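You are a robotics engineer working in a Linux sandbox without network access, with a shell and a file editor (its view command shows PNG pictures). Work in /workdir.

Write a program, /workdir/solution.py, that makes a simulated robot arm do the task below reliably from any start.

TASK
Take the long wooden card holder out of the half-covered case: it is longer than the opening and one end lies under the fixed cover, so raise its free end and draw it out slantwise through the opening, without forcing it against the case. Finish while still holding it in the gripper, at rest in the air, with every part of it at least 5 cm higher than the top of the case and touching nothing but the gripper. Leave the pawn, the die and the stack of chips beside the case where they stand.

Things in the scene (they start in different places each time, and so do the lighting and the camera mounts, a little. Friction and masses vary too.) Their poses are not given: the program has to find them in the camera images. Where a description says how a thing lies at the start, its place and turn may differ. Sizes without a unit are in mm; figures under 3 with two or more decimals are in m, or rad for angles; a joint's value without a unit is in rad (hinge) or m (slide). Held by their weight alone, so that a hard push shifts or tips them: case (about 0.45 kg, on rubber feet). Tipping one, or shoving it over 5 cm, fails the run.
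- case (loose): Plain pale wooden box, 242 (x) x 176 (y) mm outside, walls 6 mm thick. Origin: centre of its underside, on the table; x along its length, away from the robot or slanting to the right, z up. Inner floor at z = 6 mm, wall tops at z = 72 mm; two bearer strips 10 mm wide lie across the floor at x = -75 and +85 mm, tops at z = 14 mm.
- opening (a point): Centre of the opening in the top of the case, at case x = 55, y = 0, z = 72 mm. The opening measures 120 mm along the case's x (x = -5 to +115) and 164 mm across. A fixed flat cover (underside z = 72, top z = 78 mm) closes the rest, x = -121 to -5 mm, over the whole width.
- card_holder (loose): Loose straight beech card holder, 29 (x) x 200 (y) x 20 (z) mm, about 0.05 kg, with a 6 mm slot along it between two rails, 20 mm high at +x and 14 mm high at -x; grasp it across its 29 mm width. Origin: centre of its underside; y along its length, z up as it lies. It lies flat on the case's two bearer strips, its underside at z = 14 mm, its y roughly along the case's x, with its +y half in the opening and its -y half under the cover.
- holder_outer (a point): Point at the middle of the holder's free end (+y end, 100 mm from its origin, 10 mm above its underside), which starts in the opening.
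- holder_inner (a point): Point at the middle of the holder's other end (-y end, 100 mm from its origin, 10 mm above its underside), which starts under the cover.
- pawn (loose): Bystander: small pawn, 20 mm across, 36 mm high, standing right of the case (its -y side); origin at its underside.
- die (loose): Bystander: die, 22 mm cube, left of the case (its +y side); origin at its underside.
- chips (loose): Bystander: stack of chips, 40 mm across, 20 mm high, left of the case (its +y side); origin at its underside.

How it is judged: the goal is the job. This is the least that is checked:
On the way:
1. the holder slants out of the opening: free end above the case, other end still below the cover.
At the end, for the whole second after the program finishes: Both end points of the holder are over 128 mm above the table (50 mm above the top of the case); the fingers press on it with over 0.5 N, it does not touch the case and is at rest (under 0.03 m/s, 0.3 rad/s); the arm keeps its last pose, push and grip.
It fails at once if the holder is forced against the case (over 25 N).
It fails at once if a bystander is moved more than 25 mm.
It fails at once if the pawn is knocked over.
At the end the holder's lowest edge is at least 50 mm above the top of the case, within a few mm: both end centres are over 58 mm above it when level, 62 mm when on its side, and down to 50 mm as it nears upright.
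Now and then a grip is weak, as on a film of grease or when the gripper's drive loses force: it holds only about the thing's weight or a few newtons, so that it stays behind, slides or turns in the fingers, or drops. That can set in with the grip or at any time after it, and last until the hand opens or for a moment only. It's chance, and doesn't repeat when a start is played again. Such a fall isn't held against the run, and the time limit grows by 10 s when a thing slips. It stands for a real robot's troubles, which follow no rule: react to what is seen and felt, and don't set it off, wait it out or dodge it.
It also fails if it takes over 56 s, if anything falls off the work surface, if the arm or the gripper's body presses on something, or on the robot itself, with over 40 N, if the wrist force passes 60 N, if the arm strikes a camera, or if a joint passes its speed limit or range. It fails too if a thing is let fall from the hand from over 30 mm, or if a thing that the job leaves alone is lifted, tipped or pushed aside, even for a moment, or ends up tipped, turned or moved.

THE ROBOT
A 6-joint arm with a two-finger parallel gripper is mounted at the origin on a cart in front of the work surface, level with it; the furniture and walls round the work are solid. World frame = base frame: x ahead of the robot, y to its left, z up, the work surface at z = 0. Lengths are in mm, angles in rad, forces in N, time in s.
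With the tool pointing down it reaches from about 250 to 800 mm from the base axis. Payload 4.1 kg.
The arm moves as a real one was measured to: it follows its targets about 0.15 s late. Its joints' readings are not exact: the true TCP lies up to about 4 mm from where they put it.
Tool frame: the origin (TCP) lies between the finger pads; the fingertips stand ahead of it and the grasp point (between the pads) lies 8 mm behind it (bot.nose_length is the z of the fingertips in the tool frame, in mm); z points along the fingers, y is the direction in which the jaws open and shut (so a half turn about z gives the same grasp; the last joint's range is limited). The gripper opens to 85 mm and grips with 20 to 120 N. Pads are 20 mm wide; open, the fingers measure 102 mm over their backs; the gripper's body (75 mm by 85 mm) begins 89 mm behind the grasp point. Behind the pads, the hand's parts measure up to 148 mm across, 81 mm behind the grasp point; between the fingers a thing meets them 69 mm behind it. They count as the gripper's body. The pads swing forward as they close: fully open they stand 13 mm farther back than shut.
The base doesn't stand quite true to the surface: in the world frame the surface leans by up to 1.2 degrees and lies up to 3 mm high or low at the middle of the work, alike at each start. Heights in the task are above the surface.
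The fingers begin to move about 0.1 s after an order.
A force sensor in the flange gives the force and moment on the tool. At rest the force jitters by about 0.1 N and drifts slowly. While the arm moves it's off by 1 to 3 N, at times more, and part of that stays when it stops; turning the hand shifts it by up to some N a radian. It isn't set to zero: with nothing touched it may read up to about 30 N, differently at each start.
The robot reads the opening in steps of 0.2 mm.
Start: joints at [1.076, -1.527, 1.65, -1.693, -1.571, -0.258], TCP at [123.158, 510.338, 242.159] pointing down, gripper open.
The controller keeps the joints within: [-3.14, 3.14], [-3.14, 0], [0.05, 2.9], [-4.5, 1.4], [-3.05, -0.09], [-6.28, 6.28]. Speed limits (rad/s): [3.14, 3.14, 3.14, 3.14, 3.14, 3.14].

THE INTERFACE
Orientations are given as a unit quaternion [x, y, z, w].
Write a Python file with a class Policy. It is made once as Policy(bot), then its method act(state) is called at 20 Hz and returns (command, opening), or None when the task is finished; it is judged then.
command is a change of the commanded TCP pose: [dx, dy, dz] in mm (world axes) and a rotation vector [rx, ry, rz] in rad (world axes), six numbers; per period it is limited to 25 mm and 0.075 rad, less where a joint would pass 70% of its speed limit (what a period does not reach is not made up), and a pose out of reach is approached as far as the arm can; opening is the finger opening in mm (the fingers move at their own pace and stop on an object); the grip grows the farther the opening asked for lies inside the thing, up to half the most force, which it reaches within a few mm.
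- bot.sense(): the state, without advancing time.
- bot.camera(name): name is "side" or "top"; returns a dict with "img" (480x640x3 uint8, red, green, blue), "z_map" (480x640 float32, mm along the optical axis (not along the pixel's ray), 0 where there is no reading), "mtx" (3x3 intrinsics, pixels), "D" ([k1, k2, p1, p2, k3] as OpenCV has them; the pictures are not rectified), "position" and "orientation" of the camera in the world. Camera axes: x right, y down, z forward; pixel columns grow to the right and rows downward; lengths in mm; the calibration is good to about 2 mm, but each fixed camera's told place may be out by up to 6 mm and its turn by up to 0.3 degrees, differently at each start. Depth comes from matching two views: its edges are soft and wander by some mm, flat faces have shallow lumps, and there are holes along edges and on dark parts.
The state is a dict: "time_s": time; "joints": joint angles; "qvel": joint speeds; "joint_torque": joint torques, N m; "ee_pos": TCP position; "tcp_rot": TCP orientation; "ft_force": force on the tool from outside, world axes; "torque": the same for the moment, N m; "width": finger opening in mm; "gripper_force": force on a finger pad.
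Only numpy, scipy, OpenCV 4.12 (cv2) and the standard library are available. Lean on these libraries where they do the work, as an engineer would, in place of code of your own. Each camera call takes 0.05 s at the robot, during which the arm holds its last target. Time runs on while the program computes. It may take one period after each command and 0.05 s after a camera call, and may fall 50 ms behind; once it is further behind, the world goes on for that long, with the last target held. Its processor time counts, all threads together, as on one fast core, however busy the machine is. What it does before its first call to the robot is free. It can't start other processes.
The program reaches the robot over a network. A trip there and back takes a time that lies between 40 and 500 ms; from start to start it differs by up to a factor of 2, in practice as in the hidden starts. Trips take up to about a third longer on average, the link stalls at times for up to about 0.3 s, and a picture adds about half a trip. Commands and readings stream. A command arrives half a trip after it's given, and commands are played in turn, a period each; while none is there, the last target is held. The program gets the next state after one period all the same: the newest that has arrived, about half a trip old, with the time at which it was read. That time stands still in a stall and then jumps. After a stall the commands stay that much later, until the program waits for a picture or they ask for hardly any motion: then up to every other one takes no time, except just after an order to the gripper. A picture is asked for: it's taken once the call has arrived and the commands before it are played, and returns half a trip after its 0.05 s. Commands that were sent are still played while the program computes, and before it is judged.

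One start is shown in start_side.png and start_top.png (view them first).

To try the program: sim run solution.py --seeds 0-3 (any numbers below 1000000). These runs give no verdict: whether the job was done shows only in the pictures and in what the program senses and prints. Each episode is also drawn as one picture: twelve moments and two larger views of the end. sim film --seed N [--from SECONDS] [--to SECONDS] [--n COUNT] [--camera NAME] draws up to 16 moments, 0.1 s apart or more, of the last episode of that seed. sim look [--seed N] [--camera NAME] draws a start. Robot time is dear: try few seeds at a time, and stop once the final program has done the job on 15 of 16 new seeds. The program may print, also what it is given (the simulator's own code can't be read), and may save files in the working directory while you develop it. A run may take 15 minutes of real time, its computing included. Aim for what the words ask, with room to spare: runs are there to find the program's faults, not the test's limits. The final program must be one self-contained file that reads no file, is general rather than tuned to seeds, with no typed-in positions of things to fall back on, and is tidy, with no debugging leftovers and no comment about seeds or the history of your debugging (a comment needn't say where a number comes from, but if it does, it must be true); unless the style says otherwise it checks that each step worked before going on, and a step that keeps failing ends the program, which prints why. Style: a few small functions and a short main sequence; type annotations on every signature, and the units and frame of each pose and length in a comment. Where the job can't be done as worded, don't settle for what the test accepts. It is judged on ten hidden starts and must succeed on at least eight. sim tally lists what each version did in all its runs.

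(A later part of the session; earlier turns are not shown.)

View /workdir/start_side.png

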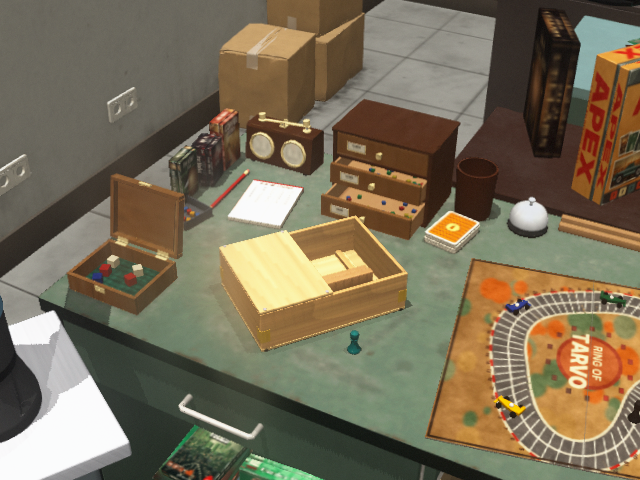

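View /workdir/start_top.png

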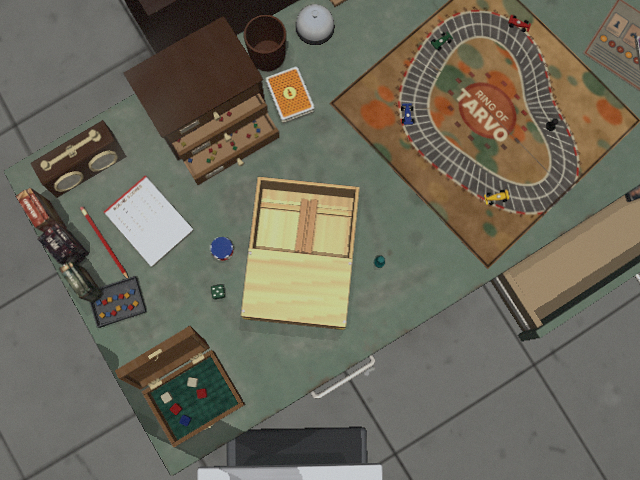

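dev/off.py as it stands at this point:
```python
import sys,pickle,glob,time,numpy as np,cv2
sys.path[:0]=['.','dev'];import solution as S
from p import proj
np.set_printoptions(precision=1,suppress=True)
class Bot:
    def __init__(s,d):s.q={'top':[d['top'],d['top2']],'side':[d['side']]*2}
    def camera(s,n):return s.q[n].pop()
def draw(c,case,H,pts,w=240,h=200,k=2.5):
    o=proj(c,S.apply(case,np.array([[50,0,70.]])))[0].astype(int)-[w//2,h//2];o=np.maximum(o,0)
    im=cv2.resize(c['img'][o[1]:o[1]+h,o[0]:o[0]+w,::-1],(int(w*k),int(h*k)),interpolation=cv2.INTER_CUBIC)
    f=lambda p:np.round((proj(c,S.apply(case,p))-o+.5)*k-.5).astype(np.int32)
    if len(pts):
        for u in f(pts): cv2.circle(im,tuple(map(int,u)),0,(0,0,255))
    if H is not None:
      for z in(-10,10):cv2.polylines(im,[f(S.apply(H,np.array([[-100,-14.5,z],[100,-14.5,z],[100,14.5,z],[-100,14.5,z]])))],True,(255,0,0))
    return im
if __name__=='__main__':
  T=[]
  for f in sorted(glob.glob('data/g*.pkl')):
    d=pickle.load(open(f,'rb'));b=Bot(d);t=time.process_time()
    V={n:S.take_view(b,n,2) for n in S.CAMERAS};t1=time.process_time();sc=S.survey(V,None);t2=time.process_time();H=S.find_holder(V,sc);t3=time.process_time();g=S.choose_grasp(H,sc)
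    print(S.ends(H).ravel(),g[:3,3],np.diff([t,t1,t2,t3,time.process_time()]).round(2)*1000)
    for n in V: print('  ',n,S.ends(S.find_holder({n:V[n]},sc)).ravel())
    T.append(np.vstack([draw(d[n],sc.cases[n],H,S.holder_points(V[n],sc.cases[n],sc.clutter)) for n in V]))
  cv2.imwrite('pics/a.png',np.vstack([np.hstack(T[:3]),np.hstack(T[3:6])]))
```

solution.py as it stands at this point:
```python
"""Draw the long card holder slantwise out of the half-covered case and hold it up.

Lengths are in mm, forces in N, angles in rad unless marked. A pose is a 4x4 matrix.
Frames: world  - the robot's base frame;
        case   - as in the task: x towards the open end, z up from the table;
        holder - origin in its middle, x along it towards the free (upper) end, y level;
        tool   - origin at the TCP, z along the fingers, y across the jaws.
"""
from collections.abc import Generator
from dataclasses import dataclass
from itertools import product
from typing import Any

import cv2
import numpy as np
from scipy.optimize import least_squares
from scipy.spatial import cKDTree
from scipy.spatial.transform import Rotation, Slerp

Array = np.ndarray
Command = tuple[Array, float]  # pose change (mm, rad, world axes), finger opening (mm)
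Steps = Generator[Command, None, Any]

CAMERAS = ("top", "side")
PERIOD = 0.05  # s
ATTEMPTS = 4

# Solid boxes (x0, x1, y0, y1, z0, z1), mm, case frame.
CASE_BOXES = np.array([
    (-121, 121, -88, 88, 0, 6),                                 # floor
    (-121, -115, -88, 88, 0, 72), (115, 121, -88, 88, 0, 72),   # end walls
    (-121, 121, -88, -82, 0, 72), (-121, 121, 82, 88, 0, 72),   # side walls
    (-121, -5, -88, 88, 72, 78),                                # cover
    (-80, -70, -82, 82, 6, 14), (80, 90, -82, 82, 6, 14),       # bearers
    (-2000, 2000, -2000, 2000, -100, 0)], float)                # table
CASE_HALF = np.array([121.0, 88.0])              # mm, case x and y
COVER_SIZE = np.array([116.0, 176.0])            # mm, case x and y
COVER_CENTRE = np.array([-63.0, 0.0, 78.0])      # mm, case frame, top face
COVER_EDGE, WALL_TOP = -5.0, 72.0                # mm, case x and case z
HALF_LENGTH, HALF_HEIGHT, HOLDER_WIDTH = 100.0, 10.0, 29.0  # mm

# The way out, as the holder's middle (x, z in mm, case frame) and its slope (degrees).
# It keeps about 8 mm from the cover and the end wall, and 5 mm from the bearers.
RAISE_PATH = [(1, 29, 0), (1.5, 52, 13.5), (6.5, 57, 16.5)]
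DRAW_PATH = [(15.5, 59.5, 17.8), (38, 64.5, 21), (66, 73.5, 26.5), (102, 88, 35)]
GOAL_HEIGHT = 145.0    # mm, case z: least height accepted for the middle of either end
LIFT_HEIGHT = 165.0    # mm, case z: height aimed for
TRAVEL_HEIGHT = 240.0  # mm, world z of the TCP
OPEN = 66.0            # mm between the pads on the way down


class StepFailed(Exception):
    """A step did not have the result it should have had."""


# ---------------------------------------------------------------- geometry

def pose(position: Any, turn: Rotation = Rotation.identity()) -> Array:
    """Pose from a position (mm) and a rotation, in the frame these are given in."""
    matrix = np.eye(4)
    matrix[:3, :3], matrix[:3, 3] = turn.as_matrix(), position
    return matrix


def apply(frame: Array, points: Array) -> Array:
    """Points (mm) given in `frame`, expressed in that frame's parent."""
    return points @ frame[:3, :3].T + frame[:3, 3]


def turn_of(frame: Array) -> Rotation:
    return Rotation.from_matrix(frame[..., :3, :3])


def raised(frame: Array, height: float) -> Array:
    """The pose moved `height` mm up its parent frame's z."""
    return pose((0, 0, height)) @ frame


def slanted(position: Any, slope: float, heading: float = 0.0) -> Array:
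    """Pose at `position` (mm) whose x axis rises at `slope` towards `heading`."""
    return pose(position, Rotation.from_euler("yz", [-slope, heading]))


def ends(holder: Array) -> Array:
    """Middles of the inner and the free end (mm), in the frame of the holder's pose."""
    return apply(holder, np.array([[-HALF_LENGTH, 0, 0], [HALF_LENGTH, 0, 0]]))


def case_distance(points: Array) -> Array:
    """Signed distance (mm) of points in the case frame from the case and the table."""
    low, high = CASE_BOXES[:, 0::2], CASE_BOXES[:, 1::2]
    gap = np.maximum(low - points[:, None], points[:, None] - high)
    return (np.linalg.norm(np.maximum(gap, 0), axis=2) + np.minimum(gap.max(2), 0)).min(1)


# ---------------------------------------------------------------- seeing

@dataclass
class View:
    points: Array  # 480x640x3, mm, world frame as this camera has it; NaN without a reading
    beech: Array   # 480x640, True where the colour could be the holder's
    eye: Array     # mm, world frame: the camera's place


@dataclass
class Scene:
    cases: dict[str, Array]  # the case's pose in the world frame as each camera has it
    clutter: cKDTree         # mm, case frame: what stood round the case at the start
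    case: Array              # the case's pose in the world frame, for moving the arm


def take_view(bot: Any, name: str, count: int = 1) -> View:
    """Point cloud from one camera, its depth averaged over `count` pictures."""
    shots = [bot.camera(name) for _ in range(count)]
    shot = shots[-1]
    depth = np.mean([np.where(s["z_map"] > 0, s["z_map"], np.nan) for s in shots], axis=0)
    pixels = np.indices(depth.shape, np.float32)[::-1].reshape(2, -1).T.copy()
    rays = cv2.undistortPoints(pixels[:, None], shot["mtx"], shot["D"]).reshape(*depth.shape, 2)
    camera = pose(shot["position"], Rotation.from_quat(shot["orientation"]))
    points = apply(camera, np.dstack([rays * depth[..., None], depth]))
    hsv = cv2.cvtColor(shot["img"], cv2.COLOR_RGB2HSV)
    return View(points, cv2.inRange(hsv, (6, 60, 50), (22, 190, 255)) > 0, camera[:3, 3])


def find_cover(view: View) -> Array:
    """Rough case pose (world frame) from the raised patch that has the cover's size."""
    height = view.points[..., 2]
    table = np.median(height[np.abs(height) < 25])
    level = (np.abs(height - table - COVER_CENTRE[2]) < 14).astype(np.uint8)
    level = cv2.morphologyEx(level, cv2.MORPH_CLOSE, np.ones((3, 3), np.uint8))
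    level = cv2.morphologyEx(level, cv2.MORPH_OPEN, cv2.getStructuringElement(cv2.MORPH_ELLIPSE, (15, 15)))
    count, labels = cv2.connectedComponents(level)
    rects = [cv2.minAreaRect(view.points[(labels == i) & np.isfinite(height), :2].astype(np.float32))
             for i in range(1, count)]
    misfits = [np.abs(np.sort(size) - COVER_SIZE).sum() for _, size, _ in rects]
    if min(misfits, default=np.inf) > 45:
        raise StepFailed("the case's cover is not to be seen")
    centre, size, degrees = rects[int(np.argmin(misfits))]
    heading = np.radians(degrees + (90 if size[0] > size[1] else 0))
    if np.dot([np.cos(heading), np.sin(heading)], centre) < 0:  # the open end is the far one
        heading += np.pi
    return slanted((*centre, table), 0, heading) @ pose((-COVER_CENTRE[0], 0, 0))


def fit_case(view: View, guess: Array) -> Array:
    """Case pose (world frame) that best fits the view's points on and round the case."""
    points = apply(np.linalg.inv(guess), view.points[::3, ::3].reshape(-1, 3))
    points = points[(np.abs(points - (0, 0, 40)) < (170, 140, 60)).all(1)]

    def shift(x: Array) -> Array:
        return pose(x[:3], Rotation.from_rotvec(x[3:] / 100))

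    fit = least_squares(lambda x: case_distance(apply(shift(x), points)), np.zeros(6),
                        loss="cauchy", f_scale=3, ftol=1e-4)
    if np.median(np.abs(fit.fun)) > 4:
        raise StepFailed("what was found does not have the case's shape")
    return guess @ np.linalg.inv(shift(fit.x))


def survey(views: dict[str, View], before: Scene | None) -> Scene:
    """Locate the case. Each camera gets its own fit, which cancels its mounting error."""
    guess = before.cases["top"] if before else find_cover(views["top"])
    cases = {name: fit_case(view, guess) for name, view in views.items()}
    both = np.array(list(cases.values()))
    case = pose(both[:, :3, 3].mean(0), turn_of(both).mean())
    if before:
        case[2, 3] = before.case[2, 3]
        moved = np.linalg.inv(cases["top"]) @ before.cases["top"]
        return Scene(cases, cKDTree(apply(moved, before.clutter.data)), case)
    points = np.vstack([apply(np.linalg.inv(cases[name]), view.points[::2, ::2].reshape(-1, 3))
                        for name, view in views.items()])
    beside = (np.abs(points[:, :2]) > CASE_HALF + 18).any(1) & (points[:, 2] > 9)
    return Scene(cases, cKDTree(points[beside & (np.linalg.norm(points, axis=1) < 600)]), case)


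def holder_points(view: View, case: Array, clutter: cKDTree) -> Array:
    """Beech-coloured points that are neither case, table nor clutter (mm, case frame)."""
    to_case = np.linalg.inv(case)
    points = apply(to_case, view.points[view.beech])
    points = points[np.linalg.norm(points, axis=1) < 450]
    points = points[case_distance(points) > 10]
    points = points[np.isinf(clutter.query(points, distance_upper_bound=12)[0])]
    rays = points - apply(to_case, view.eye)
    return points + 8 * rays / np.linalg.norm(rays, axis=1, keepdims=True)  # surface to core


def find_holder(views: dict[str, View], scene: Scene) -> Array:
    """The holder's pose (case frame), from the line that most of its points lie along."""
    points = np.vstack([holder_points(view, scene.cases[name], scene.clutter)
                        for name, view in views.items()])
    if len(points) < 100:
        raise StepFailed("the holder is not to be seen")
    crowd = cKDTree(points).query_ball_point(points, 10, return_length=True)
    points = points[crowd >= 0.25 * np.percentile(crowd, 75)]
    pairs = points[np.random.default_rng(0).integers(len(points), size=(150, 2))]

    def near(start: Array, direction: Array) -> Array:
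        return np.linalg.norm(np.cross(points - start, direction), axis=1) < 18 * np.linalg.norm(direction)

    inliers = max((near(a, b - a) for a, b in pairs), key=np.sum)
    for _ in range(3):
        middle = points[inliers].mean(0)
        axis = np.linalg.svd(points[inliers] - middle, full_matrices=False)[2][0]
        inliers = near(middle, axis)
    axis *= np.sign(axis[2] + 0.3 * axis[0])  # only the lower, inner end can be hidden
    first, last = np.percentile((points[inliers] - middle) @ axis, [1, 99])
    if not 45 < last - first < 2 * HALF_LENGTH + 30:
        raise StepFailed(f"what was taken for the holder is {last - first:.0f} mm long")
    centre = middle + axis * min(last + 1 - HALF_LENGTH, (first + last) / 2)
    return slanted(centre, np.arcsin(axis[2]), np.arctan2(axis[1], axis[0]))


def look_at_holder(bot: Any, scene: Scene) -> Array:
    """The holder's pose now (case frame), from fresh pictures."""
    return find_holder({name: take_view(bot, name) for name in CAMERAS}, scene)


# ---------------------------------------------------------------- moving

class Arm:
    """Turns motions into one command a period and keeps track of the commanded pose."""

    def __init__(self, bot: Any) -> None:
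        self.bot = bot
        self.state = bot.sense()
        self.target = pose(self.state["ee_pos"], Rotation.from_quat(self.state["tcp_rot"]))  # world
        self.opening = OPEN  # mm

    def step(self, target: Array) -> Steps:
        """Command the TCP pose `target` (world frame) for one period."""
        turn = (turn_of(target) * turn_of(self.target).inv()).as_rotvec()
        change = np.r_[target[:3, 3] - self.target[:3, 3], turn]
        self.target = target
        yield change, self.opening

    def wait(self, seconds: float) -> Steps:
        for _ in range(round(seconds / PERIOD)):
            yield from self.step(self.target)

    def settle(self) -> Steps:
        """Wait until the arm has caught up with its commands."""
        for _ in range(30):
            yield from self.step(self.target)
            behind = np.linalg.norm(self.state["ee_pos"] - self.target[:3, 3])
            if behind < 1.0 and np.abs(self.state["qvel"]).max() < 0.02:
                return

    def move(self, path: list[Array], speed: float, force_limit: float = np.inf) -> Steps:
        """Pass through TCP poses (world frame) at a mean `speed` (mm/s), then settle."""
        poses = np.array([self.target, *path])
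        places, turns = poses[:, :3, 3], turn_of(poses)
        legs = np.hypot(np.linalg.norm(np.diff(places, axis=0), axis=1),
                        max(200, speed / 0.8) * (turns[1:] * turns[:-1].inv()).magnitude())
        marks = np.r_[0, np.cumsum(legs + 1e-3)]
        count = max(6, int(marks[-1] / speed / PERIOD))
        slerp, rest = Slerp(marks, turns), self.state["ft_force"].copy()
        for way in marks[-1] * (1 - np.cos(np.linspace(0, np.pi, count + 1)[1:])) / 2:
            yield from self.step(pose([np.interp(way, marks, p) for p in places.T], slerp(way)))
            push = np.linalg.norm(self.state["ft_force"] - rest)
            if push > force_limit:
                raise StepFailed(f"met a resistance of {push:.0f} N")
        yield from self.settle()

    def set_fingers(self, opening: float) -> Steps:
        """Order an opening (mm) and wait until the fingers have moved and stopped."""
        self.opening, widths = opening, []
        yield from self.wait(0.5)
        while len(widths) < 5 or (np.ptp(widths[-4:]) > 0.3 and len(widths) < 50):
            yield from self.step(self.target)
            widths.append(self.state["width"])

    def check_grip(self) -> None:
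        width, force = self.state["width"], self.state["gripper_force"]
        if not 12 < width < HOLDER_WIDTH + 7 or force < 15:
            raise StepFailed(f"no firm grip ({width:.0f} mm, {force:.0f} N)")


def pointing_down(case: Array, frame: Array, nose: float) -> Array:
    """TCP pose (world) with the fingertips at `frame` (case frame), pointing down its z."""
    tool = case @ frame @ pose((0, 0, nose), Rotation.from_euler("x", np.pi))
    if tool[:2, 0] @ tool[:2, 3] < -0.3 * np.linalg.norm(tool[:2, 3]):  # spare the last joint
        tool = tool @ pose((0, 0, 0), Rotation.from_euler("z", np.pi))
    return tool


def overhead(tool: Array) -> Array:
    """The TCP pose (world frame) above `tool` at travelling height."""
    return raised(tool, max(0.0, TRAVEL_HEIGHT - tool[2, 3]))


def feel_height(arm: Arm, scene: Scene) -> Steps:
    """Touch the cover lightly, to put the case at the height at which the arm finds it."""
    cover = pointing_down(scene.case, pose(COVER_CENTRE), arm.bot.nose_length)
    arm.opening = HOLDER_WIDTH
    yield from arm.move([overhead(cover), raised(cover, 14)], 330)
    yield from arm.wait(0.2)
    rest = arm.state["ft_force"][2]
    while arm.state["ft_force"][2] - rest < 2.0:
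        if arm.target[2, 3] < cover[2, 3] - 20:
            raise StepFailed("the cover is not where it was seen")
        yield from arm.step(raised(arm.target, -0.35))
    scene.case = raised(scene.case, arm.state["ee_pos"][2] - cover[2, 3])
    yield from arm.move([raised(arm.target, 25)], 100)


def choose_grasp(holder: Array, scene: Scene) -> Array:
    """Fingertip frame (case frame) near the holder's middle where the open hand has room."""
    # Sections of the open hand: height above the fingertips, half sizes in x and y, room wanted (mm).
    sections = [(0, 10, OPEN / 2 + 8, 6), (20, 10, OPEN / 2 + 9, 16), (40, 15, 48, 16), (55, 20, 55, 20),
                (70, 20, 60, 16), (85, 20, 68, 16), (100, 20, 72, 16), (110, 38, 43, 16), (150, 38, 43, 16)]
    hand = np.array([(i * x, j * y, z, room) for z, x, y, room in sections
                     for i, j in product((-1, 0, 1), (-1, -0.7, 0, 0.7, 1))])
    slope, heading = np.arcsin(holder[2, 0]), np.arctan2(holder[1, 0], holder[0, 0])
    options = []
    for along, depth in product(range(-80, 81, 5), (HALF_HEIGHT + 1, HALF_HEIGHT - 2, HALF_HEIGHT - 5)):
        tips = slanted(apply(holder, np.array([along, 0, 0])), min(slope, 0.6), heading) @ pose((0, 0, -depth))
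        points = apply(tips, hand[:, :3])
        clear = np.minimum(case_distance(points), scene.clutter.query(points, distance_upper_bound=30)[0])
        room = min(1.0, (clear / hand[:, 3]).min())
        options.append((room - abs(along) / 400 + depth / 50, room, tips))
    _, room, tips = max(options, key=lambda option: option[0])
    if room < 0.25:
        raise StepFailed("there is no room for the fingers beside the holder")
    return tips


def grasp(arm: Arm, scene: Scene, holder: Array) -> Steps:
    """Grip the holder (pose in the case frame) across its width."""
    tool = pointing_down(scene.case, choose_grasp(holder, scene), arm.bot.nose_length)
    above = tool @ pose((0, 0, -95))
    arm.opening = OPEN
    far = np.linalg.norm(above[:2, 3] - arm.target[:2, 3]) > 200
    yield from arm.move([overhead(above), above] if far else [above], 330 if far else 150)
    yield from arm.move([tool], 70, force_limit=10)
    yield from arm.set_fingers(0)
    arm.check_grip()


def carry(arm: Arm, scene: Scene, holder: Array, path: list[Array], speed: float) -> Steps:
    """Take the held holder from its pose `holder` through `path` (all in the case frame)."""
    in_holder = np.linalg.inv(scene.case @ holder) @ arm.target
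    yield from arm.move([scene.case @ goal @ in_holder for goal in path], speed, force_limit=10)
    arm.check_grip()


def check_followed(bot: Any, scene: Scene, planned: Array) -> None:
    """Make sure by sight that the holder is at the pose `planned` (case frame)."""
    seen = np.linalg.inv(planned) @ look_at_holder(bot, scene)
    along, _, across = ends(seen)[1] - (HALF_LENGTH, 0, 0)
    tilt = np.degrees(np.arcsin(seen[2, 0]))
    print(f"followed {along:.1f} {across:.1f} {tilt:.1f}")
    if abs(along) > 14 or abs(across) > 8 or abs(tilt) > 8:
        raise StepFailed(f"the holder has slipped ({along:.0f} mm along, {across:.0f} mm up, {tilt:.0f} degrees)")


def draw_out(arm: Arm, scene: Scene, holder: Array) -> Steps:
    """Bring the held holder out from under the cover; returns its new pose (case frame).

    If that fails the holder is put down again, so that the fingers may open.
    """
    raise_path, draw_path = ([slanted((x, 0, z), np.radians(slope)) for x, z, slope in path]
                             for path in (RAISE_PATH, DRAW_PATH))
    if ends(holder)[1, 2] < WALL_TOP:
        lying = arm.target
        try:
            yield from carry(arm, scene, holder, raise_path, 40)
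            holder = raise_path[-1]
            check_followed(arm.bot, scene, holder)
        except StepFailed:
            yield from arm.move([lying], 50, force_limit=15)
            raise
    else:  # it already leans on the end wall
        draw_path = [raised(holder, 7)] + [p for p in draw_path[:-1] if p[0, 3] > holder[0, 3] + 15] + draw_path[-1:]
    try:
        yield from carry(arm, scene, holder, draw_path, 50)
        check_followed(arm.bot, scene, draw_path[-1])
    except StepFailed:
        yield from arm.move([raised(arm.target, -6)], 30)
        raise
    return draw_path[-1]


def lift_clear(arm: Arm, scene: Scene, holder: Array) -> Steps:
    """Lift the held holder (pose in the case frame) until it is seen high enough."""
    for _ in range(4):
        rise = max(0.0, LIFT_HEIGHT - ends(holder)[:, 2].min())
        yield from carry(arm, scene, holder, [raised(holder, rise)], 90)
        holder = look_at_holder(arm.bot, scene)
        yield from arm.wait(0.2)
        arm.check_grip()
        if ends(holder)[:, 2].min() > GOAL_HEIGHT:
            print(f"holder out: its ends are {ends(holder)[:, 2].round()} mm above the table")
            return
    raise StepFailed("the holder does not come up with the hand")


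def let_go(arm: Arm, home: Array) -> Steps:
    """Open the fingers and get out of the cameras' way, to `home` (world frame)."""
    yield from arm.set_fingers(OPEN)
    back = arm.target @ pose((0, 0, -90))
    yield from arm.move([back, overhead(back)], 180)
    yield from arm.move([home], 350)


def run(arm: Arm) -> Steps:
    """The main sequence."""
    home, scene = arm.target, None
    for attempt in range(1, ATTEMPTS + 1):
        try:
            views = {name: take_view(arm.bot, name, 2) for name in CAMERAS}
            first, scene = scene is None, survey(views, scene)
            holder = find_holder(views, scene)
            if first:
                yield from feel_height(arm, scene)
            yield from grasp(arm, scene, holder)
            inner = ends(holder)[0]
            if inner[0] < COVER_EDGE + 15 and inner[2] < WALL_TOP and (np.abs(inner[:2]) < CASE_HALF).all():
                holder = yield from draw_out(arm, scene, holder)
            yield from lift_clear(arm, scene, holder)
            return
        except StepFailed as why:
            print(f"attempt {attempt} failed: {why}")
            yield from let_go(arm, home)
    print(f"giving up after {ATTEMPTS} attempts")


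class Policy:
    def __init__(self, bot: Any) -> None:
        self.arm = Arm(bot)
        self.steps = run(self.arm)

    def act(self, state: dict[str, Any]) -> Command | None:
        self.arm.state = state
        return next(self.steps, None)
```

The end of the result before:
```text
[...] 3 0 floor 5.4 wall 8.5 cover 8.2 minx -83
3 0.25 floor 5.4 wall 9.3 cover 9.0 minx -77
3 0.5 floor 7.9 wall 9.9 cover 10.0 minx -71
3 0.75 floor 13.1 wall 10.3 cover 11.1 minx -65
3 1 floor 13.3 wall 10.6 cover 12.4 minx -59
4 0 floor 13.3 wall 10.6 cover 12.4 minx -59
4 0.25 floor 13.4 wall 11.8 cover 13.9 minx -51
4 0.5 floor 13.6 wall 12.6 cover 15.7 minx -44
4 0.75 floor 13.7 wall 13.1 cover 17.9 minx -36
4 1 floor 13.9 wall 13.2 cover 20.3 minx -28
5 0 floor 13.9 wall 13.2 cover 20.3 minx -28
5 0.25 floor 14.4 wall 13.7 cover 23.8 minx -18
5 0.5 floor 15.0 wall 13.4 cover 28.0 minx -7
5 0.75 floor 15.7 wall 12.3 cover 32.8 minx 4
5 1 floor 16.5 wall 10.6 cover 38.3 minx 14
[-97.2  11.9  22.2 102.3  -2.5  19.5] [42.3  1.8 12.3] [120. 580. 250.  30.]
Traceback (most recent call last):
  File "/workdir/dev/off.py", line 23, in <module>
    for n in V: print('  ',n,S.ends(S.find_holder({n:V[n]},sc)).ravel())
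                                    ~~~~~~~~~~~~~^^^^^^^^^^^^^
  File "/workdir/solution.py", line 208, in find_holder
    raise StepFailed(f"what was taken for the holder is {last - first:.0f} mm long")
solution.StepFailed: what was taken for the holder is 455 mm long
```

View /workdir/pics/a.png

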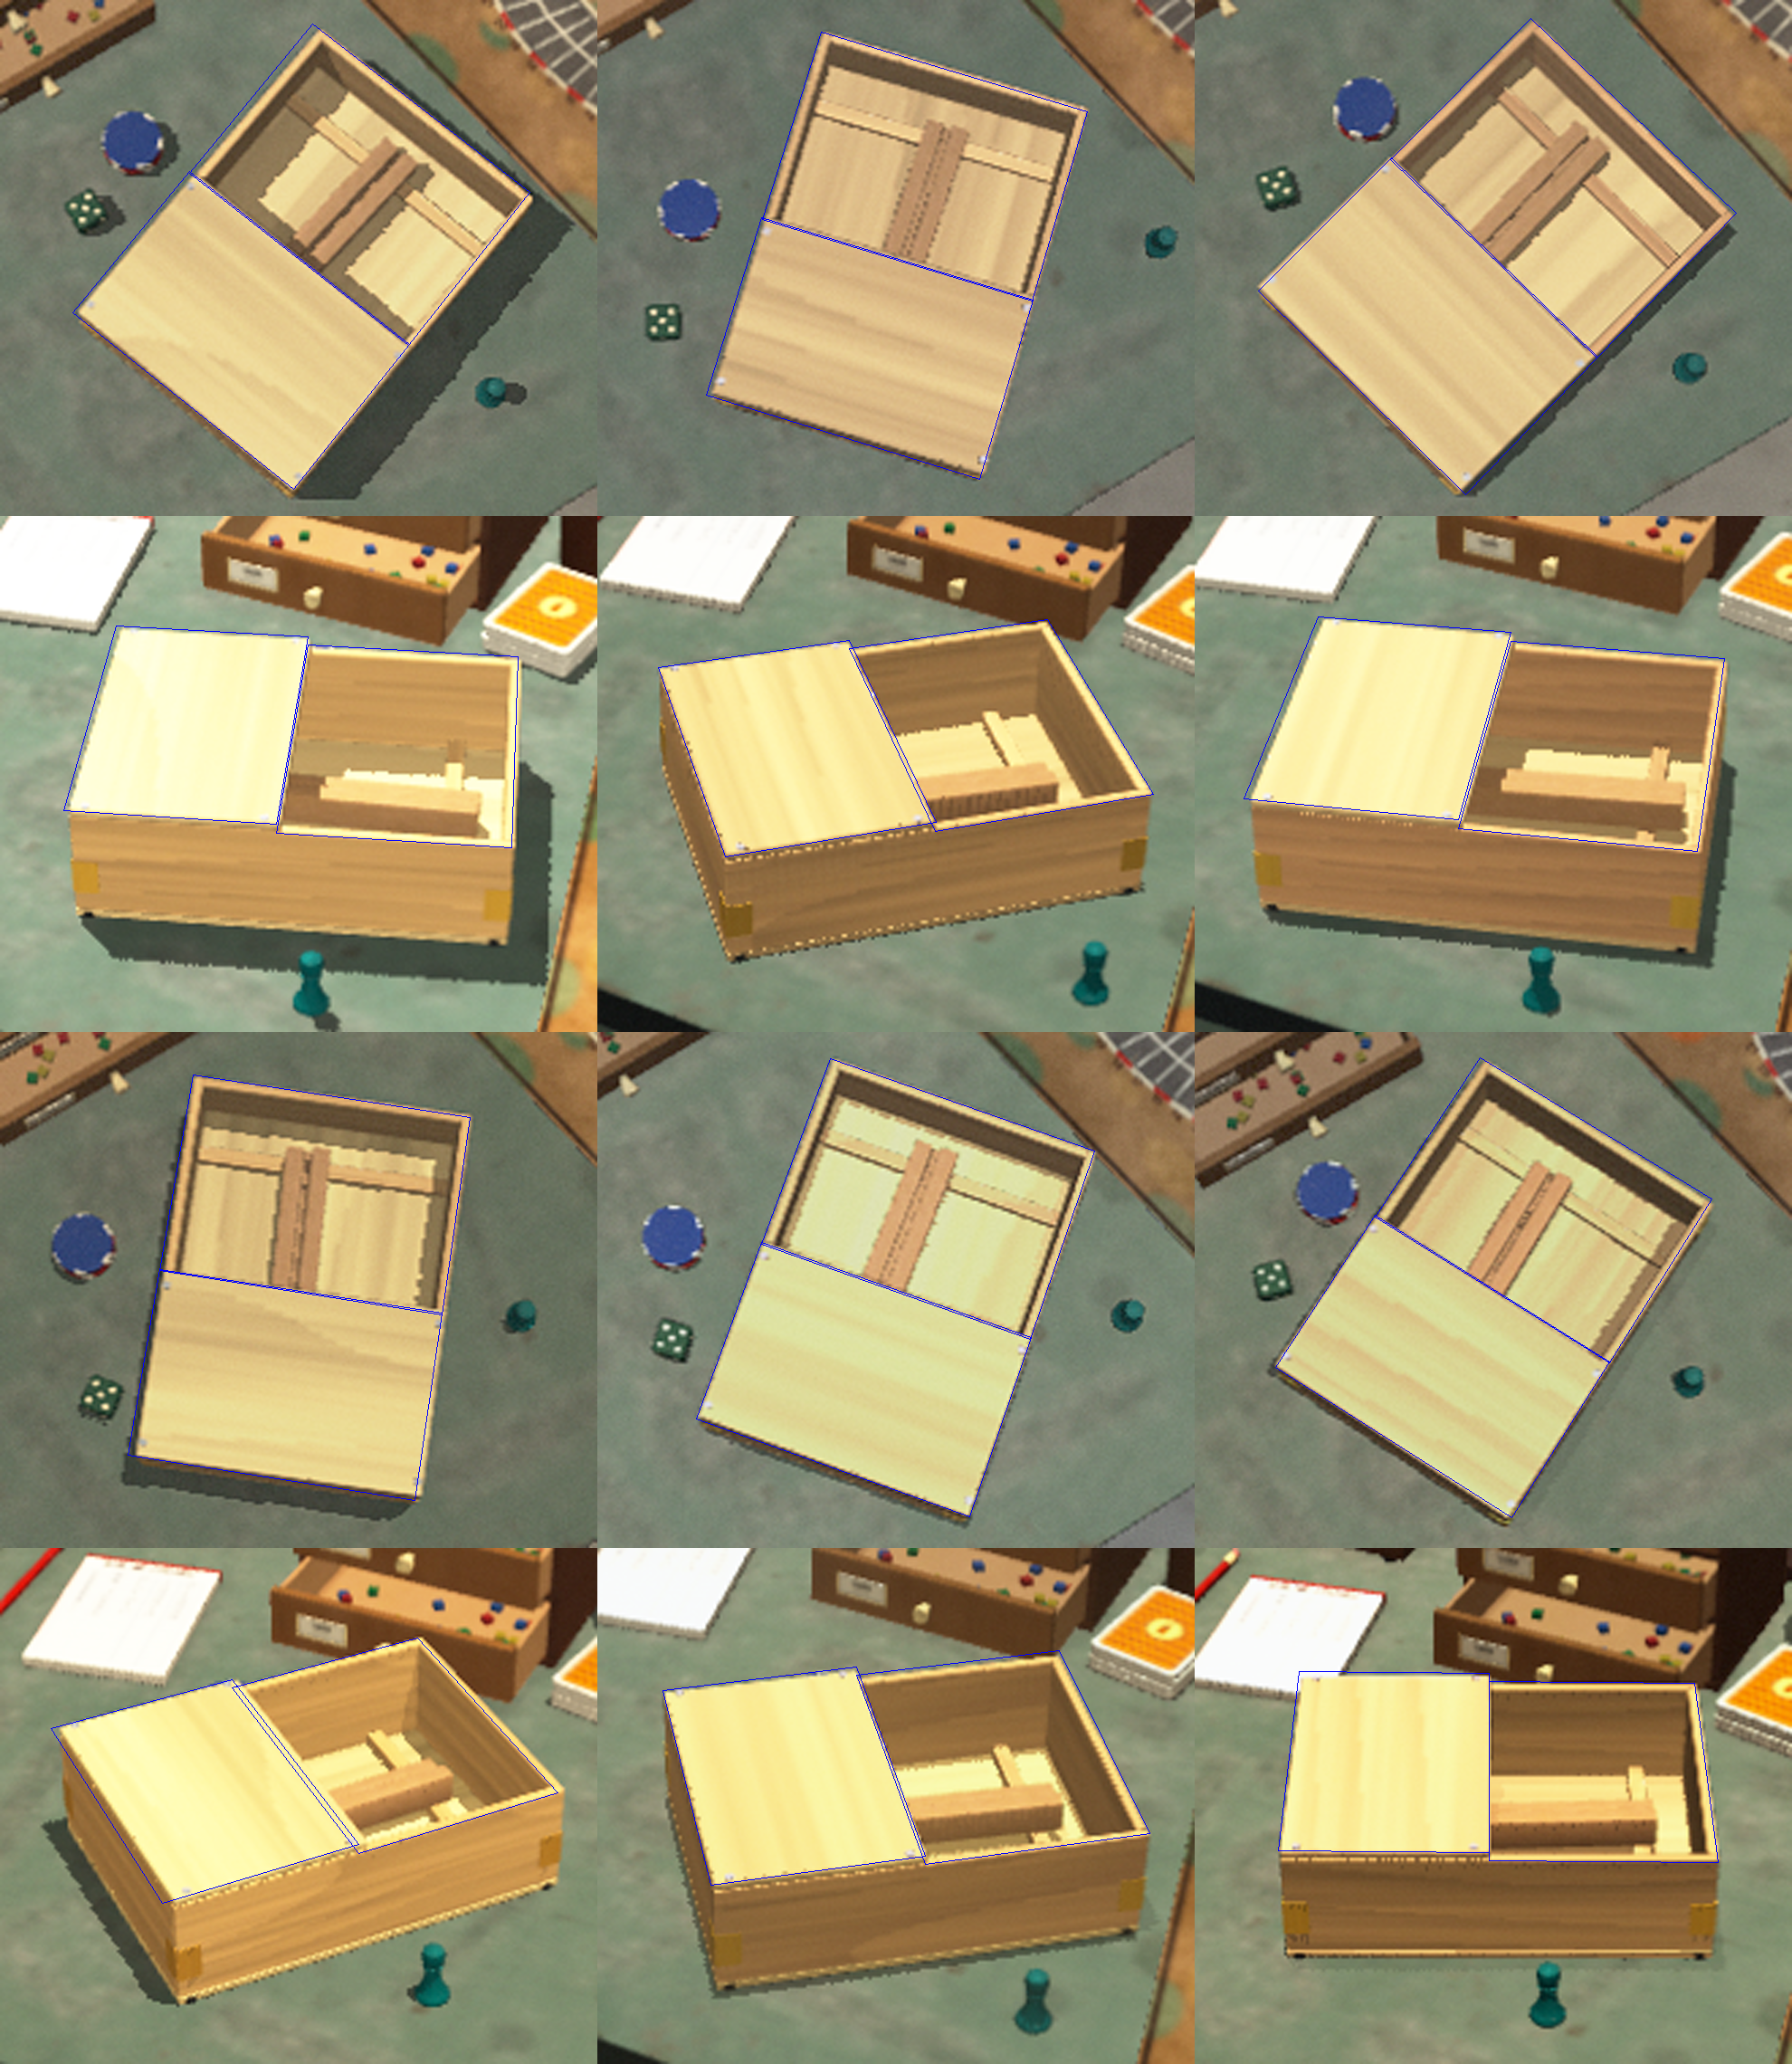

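```bash
cd /workdir; python3 - <<'E'
s=open('dev/off.py').read()
s=s.replace("    for n in V: print('  ',n,S.ends(S.find_holder({n:V[n]},sc)).ravel())\n","""    for n in V:
        try:print('  ',n,S.ends(S.find_holder({n:V[n]},sc)).ravel())
        except S.StepFailed as e:print(e)
""").replace("H=S.find_holder(V,sc)","H=fh(V,sc)").replace("if __name__","""def fh(V,sc):
    try:return S.find_holder(V,sc)
    except S.StepFailed as e:print(e);return S.pose((0,0,24))
if __name__""")
open('dev/off.py','w').write(s)
E
OMP_NUM_THREADS=1 python3 dev/off.py
```

View /workdir/pics/a.png

```text
[-97.2  11.9  22.2 102.3  -2.5  19.5] [42.3  1.8 12.3] [100. 580. 230.  30.]
what was taken for the holder is 455 mm long
   side [-97.6   6.1  25.  102.2  -0.6  19.9]
[-105.5   -5.3   18.4   94.5   -6.    20.4] [34.6 -5.8 11.8] [ 90. 710. 210.  30.]
   top [-104.6   -3.9   12.8   95.3   -5.1   19.3]
what was taken for the holder is 359 mm long
[-94.4   1.2  24.2 105.3  10.2  18.8] [35.2  7.  12.7] [ 80. 640. 240.  30.]
   top [ 150.8 -410.  -157.9  302.9 -280.1 -158.4]
   side [-95.9   1.2  24.3 104.    8.   20.3]
Traceback (most recent call last):
  File "/workdir/dev/off.py", line 24, in <module>
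    V={n:S.take_view(b,n,2) for n in S.CAMERAS};t1=time.process_time();sc=S.survey(V,None);t2=time.process_time();H=fh(V,sc);t3=time.process_time();g=S.choose_grasp(H,sc)
                                                                                                                                                      ~~~~~~~~~~~~~~^^^^^^
  File "/workdir/solution.py", line 323, in choose_grasp
    raise StepFailed("there is no room for the fingers beside the holder")
solution.StepFailed: there is no room for the fingers beside the holder
```

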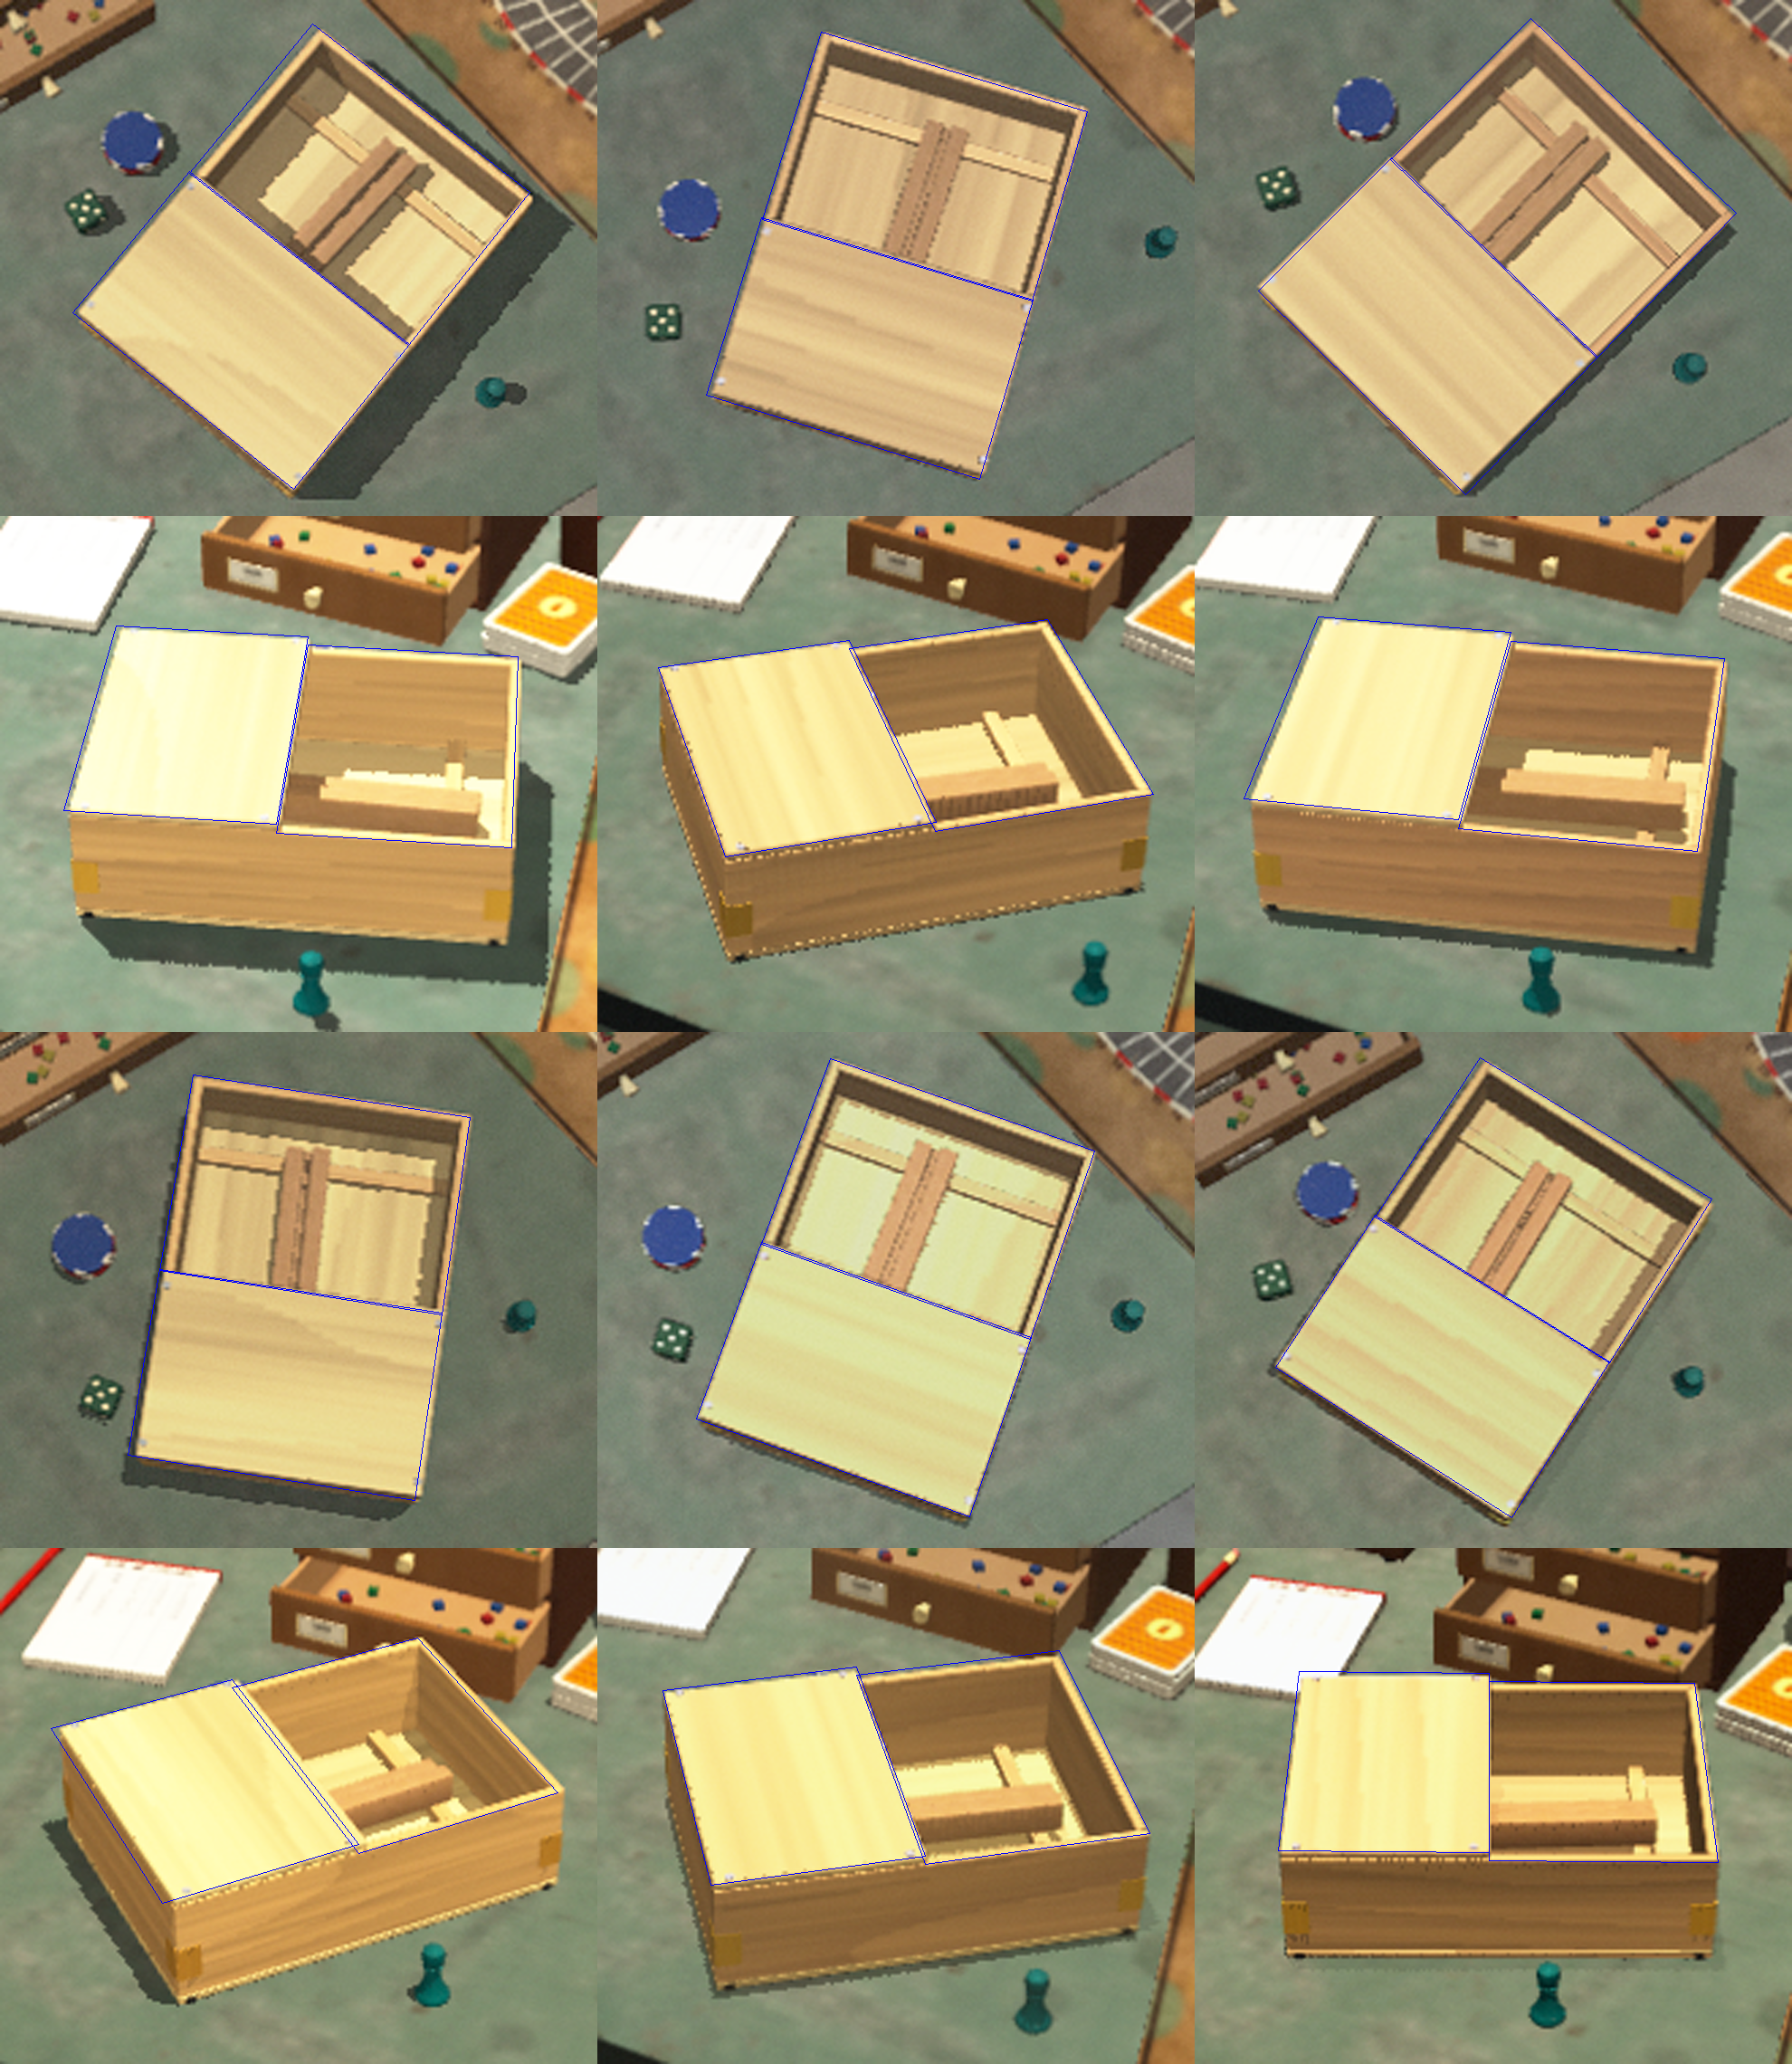

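```bash
cd /workdir; sed -i 's/points = points\[np.linalg.norm(points, axis=1) < 450\]/points = points[(np.linalg.norm(points, axis=1) < 450) \& (points[:, 2] > 0)]/' solution.py; rm pics/a.png
OMP_NUM_THREADS=1 python3 dev/off.py
```

View /workdir/pics/a.png

```text
[-97.7  12.   22.  101.8  -2.3  19.6] [41.9  2.  12.3] [100. 560. 200.  30.]
   top [-98.   18.3  15.1 100.7  -3.9  20.1]
   side [-97.6   6.1  25.  102.2  -0.6  19.9]
[-106.4   -5.    17.    93.6   -5.8   20.6] [38.7 -5.6 14.6] [ 90. 720. 170.  30.]
   top [-104.6   -3.8   12.8   95.3   -5.1   19.3]
   side [-108.8   -7.9   30.3   91.    -7.8   20.9]
[-94.5   1.3  23.9 105.2  10.2  19. ] [35.1  7.1 12.7] [ 80. 610. 190.  30.]
   top [-93.8   8.3  19.5 106.2  10.5  18.7]
   side [-95.9   1.1  24.2 104.    8.1  20.3]
[-102.9    2.9   17.4   97.    10.    19.6] [37.1  7.9 14. ] [ 90. 760. 190.  30.]
   top [-108.8    4.9   21.    91.1    9.6   17.5]
   side [-92.8 -16.7  36.9 103.9  13.8  17.4]
[-97.1  11.8  16.4 102.8   6.7  20.6] [62.9  7.7 11.8] [ 70. 480. 120.  20.]
   top [-102.6   16.3   22.6   97.1    6.1   16.1]
   side [-93.9  -0.1  20.6 105.9   9.3  22.6]
[-107.1    6.9   24.5   92.9    9.9   19.5] [32.7  9.  13. ] [ 90. 730. 170.  40.]
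   top [-108.5   22.6   20.3   91.     8.7   15.7]
   side [-102.2   -8.9   24.6   96.5   13.1   22.8]
```

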